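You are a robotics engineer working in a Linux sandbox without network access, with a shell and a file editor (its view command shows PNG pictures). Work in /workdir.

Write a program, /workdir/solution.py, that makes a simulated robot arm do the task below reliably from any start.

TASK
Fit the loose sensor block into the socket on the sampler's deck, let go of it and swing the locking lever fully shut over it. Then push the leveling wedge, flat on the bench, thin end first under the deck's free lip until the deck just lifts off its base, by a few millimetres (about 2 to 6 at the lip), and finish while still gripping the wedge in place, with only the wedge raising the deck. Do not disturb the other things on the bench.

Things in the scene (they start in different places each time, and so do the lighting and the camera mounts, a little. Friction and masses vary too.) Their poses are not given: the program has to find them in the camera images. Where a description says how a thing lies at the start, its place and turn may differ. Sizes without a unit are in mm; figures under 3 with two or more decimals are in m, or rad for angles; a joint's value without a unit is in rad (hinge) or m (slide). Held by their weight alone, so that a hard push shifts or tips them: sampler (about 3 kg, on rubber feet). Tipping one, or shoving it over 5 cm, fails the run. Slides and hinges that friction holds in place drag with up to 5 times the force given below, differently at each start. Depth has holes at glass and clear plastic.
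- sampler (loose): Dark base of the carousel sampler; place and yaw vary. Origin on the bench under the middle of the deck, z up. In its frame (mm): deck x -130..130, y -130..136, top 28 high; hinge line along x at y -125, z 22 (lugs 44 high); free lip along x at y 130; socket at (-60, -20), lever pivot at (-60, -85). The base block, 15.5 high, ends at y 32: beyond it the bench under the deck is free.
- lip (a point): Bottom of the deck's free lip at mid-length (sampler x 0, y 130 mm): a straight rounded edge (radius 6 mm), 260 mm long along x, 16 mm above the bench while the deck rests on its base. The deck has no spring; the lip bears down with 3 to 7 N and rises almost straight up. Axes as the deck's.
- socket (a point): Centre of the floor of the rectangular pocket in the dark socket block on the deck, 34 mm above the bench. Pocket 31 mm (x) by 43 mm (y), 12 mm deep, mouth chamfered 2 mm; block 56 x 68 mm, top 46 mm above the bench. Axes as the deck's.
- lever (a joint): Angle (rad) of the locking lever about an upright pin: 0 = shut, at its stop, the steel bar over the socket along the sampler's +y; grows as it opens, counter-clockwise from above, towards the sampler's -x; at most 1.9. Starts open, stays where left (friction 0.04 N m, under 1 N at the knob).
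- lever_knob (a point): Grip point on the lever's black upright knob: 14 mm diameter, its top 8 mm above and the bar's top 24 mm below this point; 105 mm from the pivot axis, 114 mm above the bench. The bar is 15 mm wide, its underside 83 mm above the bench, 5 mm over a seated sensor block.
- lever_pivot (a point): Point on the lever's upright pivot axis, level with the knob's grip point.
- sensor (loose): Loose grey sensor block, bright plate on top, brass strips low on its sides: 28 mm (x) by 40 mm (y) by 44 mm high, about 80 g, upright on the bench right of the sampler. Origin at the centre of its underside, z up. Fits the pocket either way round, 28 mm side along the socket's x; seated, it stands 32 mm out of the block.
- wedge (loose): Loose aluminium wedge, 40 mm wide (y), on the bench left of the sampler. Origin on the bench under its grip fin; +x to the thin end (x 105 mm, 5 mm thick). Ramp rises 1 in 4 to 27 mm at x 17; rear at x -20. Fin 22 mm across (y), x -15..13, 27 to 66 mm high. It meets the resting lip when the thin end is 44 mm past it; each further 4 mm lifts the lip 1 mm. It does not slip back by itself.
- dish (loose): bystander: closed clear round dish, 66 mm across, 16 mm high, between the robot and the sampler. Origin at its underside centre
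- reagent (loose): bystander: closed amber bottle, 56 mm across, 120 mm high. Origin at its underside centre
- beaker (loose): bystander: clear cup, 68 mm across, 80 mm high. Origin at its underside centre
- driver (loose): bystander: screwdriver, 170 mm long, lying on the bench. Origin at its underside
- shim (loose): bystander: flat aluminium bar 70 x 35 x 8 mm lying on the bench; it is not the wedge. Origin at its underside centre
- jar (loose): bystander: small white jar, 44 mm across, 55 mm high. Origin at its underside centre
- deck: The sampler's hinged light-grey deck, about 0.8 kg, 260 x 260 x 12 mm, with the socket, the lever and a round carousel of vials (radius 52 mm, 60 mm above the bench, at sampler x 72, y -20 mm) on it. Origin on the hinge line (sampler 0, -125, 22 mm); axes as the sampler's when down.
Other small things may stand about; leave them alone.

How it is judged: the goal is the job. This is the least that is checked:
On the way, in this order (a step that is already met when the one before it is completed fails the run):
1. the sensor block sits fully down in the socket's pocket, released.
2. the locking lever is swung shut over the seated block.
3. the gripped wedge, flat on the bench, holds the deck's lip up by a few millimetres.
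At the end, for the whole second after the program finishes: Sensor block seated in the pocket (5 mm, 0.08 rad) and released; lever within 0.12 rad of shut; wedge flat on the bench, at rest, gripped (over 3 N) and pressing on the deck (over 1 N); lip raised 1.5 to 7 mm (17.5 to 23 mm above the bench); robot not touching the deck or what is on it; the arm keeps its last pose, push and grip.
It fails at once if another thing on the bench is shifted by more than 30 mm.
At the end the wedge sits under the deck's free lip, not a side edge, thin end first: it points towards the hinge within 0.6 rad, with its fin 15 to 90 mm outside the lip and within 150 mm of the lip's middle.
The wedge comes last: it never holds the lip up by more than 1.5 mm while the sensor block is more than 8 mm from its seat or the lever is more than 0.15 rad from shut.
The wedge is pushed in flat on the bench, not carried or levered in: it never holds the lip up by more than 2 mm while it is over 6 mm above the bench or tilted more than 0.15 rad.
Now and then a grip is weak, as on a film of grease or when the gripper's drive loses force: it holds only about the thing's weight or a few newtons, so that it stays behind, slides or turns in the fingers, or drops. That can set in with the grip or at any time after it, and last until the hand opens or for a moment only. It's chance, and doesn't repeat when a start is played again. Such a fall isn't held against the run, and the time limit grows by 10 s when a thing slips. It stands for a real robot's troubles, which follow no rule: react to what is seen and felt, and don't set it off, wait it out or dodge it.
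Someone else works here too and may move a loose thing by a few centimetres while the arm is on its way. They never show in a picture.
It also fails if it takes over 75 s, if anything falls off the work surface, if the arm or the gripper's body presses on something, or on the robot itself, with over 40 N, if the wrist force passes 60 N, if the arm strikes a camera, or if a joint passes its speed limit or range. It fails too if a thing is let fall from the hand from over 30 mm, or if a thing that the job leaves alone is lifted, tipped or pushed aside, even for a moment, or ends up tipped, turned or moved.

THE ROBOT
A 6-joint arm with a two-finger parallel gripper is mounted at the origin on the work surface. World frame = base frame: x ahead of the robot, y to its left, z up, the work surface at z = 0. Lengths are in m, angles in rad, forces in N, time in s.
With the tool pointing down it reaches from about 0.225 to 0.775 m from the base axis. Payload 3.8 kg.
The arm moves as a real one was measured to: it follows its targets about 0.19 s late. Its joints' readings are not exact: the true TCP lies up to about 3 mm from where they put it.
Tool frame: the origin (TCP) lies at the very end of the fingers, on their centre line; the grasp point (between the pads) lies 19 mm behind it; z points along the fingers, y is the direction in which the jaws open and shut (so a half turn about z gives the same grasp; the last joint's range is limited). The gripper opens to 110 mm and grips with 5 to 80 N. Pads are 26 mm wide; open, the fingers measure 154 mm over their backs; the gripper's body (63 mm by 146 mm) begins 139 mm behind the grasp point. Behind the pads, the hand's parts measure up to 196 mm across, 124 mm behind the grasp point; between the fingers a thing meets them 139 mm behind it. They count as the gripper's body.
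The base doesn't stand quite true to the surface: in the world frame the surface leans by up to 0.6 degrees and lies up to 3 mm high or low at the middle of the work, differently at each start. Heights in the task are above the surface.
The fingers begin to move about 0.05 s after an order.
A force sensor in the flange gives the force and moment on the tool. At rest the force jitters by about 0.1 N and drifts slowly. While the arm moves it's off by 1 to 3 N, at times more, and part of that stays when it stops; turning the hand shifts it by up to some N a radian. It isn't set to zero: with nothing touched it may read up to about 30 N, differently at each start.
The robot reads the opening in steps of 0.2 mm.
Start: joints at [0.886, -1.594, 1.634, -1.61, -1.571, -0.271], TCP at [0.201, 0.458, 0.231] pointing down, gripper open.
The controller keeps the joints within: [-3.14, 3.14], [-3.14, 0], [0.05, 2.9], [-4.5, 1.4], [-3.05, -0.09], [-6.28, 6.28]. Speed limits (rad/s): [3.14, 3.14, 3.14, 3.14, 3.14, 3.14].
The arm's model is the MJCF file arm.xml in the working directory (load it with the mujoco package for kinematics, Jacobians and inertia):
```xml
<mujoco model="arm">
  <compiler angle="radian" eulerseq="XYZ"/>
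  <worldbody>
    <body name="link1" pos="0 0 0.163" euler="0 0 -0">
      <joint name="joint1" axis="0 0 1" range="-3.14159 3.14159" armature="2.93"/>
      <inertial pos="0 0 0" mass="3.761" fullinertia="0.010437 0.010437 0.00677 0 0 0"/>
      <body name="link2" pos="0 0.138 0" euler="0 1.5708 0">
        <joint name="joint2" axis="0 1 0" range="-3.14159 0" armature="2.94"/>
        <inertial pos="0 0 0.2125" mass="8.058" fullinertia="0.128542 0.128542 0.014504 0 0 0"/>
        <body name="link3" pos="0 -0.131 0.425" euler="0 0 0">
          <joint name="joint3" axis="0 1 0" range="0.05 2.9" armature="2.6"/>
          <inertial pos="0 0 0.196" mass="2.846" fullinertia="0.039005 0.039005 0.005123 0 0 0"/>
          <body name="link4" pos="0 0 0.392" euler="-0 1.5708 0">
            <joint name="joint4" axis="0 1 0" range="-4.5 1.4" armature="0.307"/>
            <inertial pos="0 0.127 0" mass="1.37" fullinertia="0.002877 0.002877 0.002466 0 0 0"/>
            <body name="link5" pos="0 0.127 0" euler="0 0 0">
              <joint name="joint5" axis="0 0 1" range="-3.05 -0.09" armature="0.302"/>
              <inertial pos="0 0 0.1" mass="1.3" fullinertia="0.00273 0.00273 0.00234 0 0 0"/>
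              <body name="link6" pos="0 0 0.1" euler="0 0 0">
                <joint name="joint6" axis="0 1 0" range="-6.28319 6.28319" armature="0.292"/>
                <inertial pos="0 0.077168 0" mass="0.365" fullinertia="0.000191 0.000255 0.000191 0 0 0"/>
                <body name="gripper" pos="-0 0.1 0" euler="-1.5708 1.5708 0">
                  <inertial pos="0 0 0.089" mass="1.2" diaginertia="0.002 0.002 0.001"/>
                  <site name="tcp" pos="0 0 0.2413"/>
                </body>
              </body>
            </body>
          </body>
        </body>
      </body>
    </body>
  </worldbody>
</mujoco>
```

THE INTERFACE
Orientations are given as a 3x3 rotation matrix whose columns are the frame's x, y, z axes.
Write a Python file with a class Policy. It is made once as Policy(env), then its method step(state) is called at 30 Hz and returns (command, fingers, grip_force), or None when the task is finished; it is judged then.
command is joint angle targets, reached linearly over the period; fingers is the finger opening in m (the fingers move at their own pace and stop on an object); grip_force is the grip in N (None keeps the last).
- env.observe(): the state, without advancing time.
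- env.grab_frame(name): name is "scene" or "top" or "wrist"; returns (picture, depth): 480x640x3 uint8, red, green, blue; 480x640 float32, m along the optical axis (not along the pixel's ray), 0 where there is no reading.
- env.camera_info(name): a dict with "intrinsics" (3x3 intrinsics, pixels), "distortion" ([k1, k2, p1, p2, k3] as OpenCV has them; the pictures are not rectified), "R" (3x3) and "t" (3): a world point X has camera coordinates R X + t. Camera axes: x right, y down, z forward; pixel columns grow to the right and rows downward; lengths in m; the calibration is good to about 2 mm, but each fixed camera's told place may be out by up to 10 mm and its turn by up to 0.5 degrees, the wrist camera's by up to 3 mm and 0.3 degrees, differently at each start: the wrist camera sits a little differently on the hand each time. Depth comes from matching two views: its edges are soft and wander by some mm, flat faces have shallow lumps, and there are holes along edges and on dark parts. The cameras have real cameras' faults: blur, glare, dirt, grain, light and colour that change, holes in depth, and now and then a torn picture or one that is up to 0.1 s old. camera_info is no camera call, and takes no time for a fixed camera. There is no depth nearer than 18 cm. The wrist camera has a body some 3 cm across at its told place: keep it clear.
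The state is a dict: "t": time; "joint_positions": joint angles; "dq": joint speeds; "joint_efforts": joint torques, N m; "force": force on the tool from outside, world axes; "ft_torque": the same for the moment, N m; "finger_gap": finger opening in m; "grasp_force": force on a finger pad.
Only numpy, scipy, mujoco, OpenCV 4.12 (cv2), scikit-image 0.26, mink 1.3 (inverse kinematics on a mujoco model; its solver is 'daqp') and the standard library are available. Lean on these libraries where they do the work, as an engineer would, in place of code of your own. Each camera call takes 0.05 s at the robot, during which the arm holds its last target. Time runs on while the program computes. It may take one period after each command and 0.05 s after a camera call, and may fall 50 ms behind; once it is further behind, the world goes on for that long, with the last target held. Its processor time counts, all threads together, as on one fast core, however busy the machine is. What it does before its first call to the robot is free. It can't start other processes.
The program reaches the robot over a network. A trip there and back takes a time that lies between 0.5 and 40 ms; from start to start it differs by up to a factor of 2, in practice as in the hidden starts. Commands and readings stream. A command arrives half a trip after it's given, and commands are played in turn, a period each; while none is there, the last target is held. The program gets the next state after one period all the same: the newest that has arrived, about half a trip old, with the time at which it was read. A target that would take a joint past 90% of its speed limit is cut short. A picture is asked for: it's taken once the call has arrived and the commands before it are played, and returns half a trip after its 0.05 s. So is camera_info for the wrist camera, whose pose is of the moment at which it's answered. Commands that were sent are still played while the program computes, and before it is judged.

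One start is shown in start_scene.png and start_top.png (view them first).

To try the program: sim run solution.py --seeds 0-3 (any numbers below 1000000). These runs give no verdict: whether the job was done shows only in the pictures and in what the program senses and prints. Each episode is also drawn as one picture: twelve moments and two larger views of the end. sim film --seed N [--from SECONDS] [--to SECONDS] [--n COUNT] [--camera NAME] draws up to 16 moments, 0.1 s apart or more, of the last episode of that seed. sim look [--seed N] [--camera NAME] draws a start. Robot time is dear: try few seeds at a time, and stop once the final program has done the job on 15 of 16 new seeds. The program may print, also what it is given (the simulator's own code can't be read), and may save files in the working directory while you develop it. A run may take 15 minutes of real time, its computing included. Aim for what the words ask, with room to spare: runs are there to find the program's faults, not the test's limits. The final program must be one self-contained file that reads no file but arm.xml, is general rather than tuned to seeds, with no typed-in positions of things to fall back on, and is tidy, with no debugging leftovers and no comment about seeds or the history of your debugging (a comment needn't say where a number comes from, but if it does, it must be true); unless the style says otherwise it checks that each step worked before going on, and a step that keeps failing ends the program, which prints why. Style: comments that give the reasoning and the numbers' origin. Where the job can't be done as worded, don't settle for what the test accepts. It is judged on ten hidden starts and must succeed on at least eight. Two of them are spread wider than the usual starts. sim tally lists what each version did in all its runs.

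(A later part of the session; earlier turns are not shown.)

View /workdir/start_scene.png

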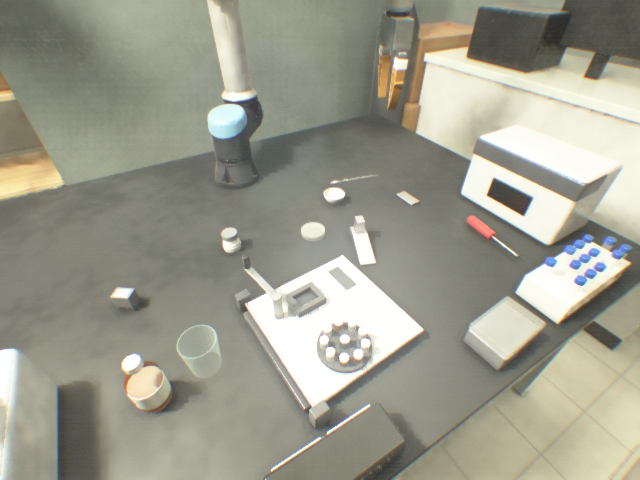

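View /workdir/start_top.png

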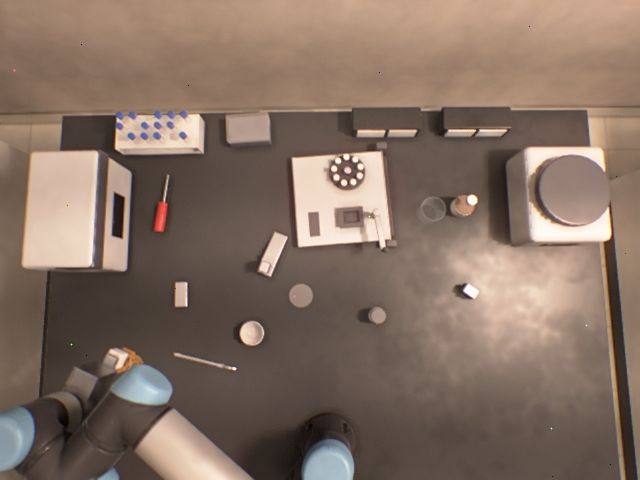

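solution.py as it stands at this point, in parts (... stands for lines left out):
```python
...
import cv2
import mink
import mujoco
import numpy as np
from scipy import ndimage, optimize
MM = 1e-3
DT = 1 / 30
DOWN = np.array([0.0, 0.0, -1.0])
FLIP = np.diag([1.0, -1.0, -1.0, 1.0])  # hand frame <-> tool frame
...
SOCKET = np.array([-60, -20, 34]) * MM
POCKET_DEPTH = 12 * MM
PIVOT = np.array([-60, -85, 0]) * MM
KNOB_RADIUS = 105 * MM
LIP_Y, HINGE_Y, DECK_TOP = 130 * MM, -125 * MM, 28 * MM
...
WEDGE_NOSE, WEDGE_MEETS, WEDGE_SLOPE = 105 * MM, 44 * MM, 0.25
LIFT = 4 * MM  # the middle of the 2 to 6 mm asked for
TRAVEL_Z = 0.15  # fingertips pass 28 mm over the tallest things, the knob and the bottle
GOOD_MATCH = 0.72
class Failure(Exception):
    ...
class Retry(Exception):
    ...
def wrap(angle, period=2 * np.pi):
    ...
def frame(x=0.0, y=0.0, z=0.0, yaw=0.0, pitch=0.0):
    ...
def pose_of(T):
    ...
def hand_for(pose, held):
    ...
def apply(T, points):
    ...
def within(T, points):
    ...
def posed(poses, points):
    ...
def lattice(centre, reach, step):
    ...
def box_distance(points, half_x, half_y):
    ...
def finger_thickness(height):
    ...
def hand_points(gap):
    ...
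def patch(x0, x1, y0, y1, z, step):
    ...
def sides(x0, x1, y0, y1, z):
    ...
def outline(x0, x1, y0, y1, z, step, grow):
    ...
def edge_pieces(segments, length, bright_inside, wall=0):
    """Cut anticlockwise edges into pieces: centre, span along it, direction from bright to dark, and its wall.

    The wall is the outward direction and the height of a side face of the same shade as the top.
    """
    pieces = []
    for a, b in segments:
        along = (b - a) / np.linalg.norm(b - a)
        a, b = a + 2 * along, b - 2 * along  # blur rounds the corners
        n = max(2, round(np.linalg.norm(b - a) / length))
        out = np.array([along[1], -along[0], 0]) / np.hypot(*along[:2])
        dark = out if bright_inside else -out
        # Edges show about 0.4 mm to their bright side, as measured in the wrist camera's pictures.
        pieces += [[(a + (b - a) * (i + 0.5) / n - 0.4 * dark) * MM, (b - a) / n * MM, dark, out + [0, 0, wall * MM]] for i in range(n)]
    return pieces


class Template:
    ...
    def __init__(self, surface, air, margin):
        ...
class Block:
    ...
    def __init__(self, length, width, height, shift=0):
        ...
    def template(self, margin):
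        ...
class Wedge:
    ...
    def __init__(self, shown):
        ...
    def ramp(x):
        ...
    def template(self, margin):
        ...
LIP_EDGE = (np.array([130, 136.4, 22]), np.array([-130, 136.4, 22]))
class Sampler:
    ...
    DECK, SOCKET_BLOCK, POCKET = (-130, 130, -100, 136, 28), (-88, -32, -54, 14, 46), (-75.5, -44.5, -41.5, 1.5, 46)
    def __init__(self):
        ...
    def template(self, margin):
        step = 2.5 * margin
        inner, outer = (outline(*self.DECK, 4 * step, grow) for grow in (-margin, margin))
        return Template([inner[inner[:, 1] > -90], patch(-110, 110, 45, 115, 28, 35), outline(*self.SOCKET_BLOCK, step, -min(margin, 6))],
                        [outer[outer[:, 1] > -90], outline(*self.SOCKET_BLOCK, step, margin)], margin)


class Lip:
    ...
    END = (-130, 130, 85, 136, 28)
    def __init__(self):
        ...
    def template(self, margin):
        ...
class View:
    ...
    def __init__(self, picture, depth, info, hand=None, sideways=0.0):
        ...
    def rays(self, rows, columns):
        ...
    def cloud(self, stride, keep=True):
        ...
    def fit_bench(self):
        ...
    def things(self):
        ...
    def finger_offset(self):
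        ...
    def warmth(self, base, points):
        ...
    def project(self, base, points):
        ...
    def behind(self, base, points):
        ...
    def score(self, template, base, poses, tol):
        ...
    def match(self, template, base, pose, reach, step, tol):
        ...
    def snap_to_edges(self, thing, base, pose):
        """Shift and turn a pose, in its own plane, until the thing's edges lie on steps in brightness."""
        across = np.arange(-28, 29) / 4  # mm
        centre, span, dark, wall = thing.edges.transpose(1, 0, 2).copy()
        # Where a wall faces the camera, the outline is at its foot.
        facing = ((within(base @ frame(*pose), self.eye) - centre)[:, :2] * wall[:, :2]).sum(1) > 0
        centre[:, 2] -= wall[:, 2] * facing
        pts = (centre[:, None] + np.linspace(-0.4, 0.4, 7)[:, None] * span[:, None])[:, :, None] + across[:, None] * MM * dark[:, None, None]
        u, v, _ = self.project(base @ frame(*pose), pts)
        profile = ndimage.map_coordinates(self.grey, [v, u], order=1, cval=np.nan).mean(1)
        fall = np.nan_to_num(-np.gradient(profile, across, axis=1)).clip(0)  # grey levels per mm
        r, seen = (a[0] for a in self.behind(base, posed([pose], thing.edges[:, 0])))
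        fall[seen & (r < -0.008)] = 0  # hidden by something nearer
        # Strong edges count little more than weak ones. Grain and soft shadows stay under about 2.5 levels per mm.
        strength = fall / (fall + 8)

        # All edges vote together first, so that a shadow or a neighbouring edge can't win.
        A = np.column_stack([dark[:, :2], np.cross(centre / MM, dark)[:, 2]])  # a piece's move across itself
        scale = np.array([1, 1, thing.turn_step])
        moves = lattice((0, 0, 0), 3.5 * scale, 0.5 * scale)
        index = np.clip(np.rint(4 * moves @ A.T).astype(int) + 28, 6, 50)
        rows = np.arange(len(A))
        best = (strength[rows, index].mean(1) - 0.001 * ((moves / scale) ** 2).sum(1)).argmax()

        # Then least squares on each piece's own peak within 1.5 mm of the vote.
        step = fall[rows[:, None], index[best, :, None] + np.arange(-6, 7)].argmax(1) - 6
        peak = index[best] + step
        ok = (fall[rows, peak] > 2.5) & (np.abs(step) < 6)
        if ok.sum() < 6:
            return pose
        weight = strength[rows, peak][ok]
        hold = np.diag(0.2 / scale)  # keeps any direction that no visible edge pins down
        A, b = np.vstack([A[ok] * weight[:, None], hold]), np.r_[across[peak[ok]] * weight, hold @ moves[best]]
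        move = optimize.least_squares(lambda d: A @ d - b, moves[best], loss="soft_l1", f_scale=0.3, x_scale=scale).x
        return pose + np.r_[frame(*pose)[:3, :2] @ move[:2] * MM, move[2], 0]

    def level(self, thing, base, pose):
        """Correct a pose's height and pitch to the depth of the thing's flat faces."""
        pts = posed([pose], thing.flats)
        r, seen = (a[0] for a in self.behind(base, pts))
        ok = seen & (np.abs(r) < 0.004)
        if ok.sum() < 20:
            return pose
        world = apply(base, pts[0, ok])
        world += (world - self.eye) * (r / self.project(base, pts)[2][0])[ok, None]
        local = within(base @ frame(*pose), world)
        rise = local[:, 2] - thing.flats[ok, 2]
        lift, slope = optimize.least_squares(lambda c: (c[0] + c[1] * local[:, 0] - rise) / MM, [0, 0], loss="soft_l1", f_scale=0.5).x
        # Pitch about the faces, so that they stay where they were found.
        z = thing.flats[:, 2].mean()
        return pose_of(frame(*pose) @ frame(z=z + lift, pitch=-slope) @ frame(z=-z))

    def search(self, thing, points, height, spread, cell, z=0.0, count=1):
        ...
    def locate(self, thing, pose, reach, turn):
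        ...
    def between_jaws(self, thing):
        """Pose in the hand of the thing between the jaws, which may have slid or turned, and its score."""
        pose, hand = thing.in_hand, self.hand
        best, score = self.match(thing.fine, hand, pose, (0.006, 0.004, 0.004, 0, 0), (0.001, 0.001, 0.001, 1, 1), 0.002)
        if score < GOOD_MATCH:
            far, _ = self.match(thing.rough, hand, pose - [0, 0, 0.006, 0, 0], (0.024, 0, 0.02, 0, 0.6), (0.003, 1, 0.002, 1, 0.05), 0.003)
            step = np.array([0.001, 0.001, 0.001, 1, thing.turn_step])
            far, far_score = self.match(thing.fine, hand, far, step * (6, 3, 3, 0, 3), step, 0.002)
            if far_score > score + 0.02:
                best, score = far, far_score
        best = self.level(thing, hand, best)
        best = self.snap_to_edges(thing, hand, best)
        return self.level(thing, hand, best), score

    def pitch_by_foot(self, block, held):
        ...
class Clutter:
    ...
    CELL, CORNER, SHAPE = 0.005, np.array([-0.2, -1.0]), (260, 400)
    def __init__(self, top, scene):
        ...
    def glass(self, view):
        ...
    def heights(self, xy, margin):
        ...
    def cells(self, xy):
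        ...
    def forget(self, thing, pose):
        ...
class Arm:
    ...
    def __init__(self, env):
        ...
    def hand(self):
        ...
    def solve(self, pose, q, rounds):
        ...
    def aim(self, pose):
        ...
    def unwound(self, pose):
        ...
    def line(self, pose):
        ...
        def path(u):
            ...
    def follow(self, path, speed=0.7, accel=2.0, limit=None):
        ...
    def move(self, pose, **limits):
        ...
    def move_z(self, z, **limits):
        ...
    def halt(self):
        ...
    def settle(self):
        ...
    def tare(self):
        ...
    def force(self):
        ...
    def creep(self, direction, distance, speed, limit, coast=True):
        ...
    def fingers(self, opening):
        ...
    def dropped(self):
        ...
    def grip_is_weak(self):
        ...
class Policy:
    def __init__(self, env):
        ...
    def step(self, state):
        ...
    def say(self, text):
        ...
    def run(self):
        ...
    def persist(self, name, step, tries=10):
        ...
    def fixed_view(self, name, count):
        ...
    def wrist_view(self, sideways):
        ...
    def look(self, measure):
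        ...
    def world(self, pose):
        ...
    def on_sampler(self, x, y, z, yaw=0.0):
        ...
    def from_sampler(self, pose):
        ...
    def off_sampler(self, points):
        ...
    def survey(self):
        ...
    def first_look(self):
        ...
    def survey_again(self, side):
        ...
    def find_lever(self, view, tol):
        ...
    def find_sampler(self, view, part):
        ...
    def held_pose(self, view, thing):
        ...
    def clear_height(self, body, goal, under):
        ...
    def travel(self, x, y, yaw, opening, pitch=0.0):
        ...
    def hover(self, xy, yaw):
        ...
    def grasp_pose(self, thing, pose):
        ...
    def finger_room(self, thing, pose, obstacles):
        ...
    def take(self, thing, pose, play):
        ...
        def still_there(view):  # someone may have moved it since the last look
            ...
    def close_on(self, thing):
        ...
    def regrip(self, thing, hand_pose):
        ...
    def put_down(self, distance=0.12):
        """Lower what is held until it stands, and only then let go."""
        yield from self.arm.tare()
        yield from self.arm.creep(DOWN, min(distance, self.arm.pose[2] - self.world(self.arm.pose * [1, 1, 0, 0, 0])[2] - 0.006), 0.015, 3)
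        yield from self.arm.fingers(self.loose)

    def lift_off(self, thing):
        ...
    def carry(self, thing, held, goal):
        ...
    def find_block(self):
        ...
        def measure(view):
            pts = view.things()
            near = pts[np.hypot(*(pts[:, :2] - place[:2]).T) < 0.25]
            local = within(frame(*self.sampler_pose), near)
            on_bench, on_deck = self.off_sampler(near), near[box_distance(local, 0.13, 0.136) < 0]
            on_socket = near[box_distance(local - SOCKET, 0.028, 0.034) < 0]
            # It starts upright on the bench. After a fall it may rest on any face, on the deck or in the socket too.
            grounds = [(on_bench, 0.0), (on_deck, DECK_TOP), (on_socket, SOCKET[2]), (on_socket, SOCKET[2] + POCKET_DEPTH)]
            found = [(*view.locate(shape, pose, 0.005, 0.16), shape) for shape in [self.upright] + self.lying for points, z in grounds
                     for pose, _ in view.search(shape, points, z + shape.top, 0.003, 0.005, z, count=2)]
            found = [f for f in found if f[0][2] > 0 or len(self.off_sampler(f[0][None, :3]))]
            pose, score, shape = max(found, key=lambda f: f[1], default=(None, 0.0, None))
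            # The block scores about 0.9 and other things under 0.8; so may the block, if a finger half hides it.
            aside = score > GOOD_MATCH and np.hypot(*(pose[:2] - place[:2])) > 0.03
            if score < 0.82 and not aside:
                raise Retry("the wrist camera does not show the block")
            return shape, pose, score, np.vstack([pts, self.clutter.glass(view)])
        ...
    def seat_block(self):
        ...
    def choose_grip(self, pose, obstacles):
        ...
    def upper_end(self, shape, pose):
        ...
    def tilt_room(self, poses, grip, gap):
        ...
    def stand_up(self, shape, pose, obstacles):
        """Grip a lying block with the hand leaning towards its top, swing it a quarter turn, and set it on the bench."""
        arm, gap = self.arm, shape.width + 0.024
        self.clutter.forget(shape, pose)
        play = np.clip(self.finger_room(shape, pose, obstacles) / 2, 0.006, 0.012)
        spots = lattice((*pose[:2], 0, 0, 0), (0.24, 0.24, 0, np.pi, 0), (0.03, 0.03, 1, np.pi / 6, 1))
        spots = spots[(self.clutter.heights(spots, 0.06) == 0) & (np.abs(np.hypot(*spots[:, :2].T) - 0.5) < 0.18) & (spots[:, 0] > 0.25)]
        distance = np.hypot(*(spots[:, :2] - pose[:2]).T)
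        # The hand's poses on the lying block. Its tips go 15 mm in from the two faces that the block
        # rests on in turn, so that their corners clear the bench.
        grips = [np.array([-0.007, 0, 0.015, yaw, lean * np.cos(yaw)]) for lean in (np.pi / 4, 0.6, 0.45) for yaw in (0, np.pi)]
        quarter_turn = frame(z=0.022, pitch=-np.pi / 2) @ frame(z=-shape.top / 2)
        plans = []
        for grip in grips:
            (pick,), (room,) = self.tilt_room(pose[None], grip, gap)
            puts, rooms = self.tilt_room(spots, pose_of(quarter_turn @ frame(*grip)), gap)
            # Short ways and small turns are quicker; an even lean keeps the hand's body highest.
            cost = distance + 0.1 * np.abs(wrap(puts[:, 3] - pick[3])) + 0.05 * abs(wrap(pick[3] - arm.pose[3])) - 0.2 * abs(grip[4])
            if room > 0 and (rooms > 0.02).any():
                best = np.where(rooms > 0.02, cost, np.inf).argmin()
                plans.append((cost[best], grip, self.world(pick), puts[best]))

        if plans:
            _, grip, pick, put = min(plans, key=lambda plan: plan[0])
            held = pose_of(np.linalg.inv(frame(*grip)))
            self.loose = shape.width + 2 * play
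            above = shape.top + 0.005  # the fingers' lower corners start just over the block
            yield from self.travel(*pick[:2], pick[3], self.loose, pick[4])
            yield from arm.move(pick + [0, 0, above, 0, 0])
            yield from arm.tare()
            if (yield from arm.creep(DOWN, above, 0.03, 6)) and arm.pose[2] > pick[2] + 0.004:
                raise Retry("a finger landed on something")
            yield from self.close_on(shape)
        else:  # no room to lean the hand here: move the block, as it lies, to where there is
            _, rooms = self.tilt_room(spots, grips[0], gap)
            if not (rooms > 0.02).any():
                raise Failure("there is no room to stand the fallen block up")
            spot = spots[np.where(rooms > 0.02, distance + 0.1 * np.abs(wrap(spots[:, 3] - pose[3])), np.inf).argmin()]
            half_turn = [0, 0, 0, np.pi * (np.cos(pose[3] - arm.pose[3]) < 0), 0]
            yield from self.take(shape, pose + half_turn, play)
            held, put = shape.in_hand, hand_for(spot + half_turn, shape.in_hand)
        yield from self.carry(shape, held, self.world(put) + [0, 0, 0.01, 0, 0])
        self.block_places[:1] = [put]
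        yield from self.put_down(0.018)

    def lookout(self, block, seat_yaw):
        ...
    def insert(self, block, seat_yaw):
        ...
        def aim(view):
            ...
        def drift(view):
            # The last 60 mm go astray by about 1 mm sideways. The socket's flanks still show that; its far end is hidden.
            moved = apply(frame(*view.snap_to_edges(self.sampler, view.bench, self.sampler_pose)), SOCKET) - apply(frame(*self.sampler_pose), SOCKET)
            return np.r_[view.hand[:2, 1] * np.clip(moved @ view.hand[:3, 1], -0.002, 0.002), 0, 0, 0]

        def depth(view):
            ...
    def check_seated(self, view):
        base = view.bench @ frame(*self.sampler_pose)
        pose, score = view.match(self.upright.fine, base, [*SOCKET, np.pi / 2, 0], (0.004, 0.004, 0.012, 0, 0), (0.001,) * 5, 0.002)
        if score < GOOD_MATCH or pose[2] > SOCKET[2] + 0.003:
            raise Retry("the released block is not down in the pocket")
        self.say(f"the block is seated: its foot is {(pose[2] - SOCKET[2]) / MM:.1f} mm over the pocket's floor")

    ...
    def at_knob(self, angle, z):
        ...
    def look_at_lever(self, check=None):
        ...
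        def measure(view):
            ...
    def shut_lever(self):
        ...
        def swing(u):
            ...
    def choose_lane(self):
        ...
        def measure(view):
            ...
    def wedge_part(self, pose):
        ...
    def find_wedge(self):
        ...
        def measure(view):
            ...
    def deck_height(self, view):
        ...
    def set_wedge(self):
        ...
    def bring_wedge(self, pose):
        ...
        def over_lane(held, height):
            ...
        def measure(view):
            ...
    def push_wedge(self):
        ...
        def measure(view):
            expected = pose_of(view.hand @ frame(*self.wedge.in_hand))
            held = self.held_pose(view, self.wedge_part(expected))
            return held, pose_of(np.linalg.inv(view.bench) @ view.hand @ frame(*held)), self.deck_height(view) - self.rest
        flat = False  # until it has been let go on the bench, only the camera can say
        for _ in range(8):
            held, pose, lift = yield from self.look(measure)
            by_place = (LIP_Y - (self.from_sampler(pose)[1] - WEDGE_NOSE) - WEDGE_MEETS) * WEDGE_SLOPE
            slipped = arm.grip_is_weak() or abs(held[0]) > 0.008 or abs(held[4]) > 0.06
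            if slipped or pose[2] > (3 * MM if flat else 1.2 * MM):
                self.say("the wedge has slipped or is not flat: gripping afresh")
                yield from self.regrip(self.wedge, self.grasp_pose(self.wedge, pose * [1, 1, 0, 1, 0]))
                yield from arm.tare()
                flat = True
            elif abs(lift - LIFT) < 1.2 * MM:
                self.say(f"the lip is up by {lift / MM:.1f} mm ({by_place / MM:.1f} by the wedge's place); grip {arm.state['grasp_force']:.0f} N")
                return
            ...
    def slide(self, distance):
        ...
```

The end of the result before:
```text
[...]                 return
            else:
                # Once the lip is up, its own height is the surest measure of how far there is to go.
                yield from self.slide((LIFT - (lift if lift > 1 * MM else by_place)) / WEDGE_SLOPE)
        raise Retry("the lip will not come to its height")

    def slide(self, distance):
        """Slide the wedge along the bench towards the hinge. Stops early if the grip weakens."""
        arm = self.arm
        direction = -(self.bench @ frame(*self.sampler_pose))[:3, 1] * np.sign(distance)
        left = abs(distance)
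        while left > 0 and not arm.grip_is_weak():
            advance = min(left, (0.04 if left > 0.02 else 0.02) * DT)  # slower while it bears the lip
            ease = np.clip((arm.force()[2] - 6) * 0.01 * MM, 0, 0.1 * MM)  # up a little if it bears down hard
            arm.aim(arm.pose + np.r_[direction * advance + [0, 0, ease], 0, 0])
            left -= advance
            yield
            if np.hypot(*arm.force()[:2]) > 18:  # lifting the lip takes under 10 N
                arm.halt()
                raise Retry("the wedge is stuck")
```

```bash
cd /workdir && cat ed.py && cat > e12.py <<'EOF'
from ed import *
rep("""        pieces += [[(a + (b - a) * (i + 0.5) / n - 0.4 * dark) * MM, (b - a) / n * MM, dark, out + [0, 0, wall * MM]] for i in range(n)]
""","""        pieces += [[(a + (b - a) * (i + 0.5) / n - 0.4 * dark) * MM, (b - a) / n * MM, dark, out + [0, 0, wall * MM]]
                   for i in range(n)]
""")
rep("""        return Template([inner[inner[:, 1] > -90], patch(-110, 110, 45, 115, 28, 35), outline(*self.SOCKET_BLOCK, step, -min(margin, 6))],
""","""        socket_top = outline(*self.SOCKET_BLOCK, step, -min(margin, 6))
        return Template([inner[inner[:, 1] > -90], patch(-110, 110, 45, 115, 28, 35), socket_top],
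""")
rep("""        pts = (centre[:, None] + np.linspace(-0.4, 0.4, 7)[:, None] * span[:, None])[:, :, None] + across[:, None] * MM * dark[:, None, None]
""","""        along = centre[:, None] + np.linspace(-0.4, 0.4, 7)[:, None] * span[:, None]
        pts = along[:, :, None] + across[:, None] * MM * dark[:, None, None]
""")
rep("""        lift, slope = optimize.least_squares(lambda c: (c[0] + c[1] * local[:, 0] - rise) / MM, [0, 0], loss="soft_l1", f_scale=0.5).x
""","""        lift, slope = optimize.least_squares(lambda c: (c[0] + c[1] * local[:, 0] - rise) / MM, [0, 0],
                                             loss="soft_l1", f_scale=0.5).x
""")
rep("""            far, _ = self.match(thing.rough, hand, pose - [0, 0, 0.006, 0, 0], (0.024, 0, 0.02, 0, 0.6), (0.003, 1, 0.002, 1, 0.05), 0.003)
""","""            far, _ = self.match(thing.rough, hand, pose - [0, 0, 0.006, 0, 0],
                                (0.024, 0, 0.02, 0, 0.6), (0.003, 1, 0.002, 1, 0.05), 0.003)
""")
rep("""        yield from self.arm.creep(DOWN, min(distance, self.arm.pose[2] - self.world(self.arm.pose * [1, 1, 0, 0, 0])[2] - 0.006), 0.015, 3)
""","""        over_bench = self.arm.pose[2] - self.world(self.arm.pose * [1, 1, 0, 0, 0])[2]
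        yield from self.arm.creep(DOWN, min(distance, over_bench - 0.006), 0.015, 3)
""")
rep("""            found = [(*view.locate(shape, pose, 0.005, 0.16), shape) for shape in [self.upright] + self.lying for points, z in grounds
""","""            found = [(*view.locate(shape, pose, 0.005, 0.16), shape)
                     for shape in [self.upright] + self.lying for points, z in grounds
""")
rep("""        spots = spots[(self.clutter.heights(spots, 0.06) == 0) & (np.abs(np.hypot(*spots[:, :2].T) - 0.5) < 0.18) & (spots[:, 0] > 0.25)]
""","""        in_reach = (np.abs(np.hypot(*spots[:, :2].T) - 0.5) < 0.18) & (spots[:, 0] > 0.25)
        spots = spots[in_reach & (self.clutter.heights(spots, 0.06) == 0)]
""")
rep("""            cost = distance + 0.1 * np.abs(wrap(puts[:, 3] - pick[3])) + 0.05 * abs(wrap(pick[3] - arm.pose[3])) - 0.2 * abs(grip[4])
""","""            turns = 0.1 * np.abs(wrap(puts[:, 3] - pick[3])) + 0.05 * abs(wrap(pick[3] - arm.pose[3]))
            cost = distance + turns - 0.2 * abs(grip[4])
""")
rep("""            moved = apply(frame(*view.snap_to_edges(self.sampler, view.bench, self.sampler_pose)), SOCKET) - apply(frame(*self.sampler_pose), SOCKET)
""","""            seen = view.snap_to_edges(self.sampler, view.bench, self.sampler_pose)
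            moved = apply(frame(*seen), SOCKET) - apply(frame(*self.sampler_pose), SOCKET)
""")
rep("""        pose, score = view.match(self.upright.fine, base, [*SOCKET, np.pi / 2, 0], (0.004, 0.004, 0.012, 0, 0), (0.001,) * 5, 0.002)
""","""        seat = [*SOCKET, np.pi / 2, 0]
        pose, score = view.match(self.upright.fine, base, seat, (0.004, 0.004, 0.012, 0, 0), (0.001,) * 5, 0.002)
""")
rep("""                self.say(f"the lip is up by {lift / MM:.1f} mm ({by_place / MM:.1f} by the wedge's place); grip {arm.state['grasp_force']:.0f} N")
""","""                self.say(f"the lip is up by {lift / MM:.1f} mm ({by_place / MM:.1f} by the wedge's place); "
                         f"grip {arm.state['grasp_force']:.0f} N")
""")
save()
EOF
python e12.py && awk 'length>130{print FNR": "length}' solution.py; python -m pyflakes solution.py 2>&1 | head; sim run solution.py --seeds 100-103
```

```text
import re
s=open('solution.py').read()
def rep(a,b,cnt=1):
    global s
    assert s.count(a)>=1,a
    if cnt==1: assert s.count(a)==1,(s.count(a),a)
    s=s.replace(a,b)
def between(a,b,new):
    global s
    i=s.index(a); j=s.index(b,i); s=s[:i]+new+s[j:]
def save(): open('solution.py','w').write(s)
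seed 100: ran (40.45 s, 0.2 s of it while the program computed)
  peaks (forces smoothed over 0.04 s; joint_speed as a share of its limit): {'wrist_N': 13.73, 'joint_speed': 0.7}
  printed:
     17.9 s  the block is seated: its foot is -0.0 mm over the pocket's floor
     24.6 s  the lever is shut: -0.006 rad
     39.1 s  the lip is up by 3.7 mm (4.2 by the wedge's place); grip 40 N
     39.1 s  done
seed 101: ran (43.15 s, 0.22 s of it while the program computed)
  peaks (forces smoothed over 0.04 s; joint_speed as a share of its limit): {'wrist_N': 10.41, 'joint_speed': 0.7}
  printed:
     18.4 s  the block is seated: its foot is 0.0 mm over the pocket's floor
     24.9 s  the lever is shut: -0.000 rad
     31.3 s  the grip is weakening: squeezing harder
     31.9 s  the grip is weak: gripping afresh
     41.8 s  the lip is up by 3.5 mm (4.1 by the wedge's place); grip 40 N
     41.8 s  done
seed 102: ran (39.8 s, 0.28 s of it while the program computed)
  peaks (forces smoothed over 0.04 s; joint_speed as a share of its limit): {'wrist_N': 10.53, 'joint_speed': 0.69}; upsets: ['sensor was moved 26 mm at 2.1 s']
  printed:
     17.6 s  the block is seated: its foot is 0.0 mm over the pocket's floor
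     24.1 s  the lever is shut: -0.013 rad
     38.4 s  the lip is up by 3.7 mm (3.8 by the wedge's place); grip 40 N
     38.4 s  done
seed 103: ran (48.99 s, 0.23 s of it while the program computed)
  peaks (forces smoothed over 0.04 s; joint_speed as a share of its limit): {'wrist_N': 14.66, 'joint_speed': 0.71}; upsets: ['sensor was moved 18 mm at 2.1 s']
  printed:
     14.2 s  the block stopped on the socket's rim
     15.5 s  the block stopped on the socket's rim
     21.9 s  the block is seated: its foot is 0.1 mm over the pocket's floor
     28.6 s  the lever is shut: -0.001 rad
     34.9 s  the grip is weakening: squeezing harder
     35.5 s  the grip is weak: gripping afresh
     38.8 s  the grip is weakening: squeezing harder
     42.6 s  the wedge has slipped or is not flat: gripping afresh
     47.6 s  the lip is up by 3.7 mm (4.1 by the wedge's place); grip 40 N
     47.6 s  done
seed 100 drawn, picture: /workdir/pics/film_43_100.png
seed 101 drawn, picture: /workdir/pics/film_43_101.png
seed 102 drawn, picture: /workdir/pics/film_43_102.png
seed 103 drawn, picture: /workdir/pics/film_43_103.png
4 run
```

View /workdir/pics/film_43_103.png

View /workdir/pics/film_43_100.png

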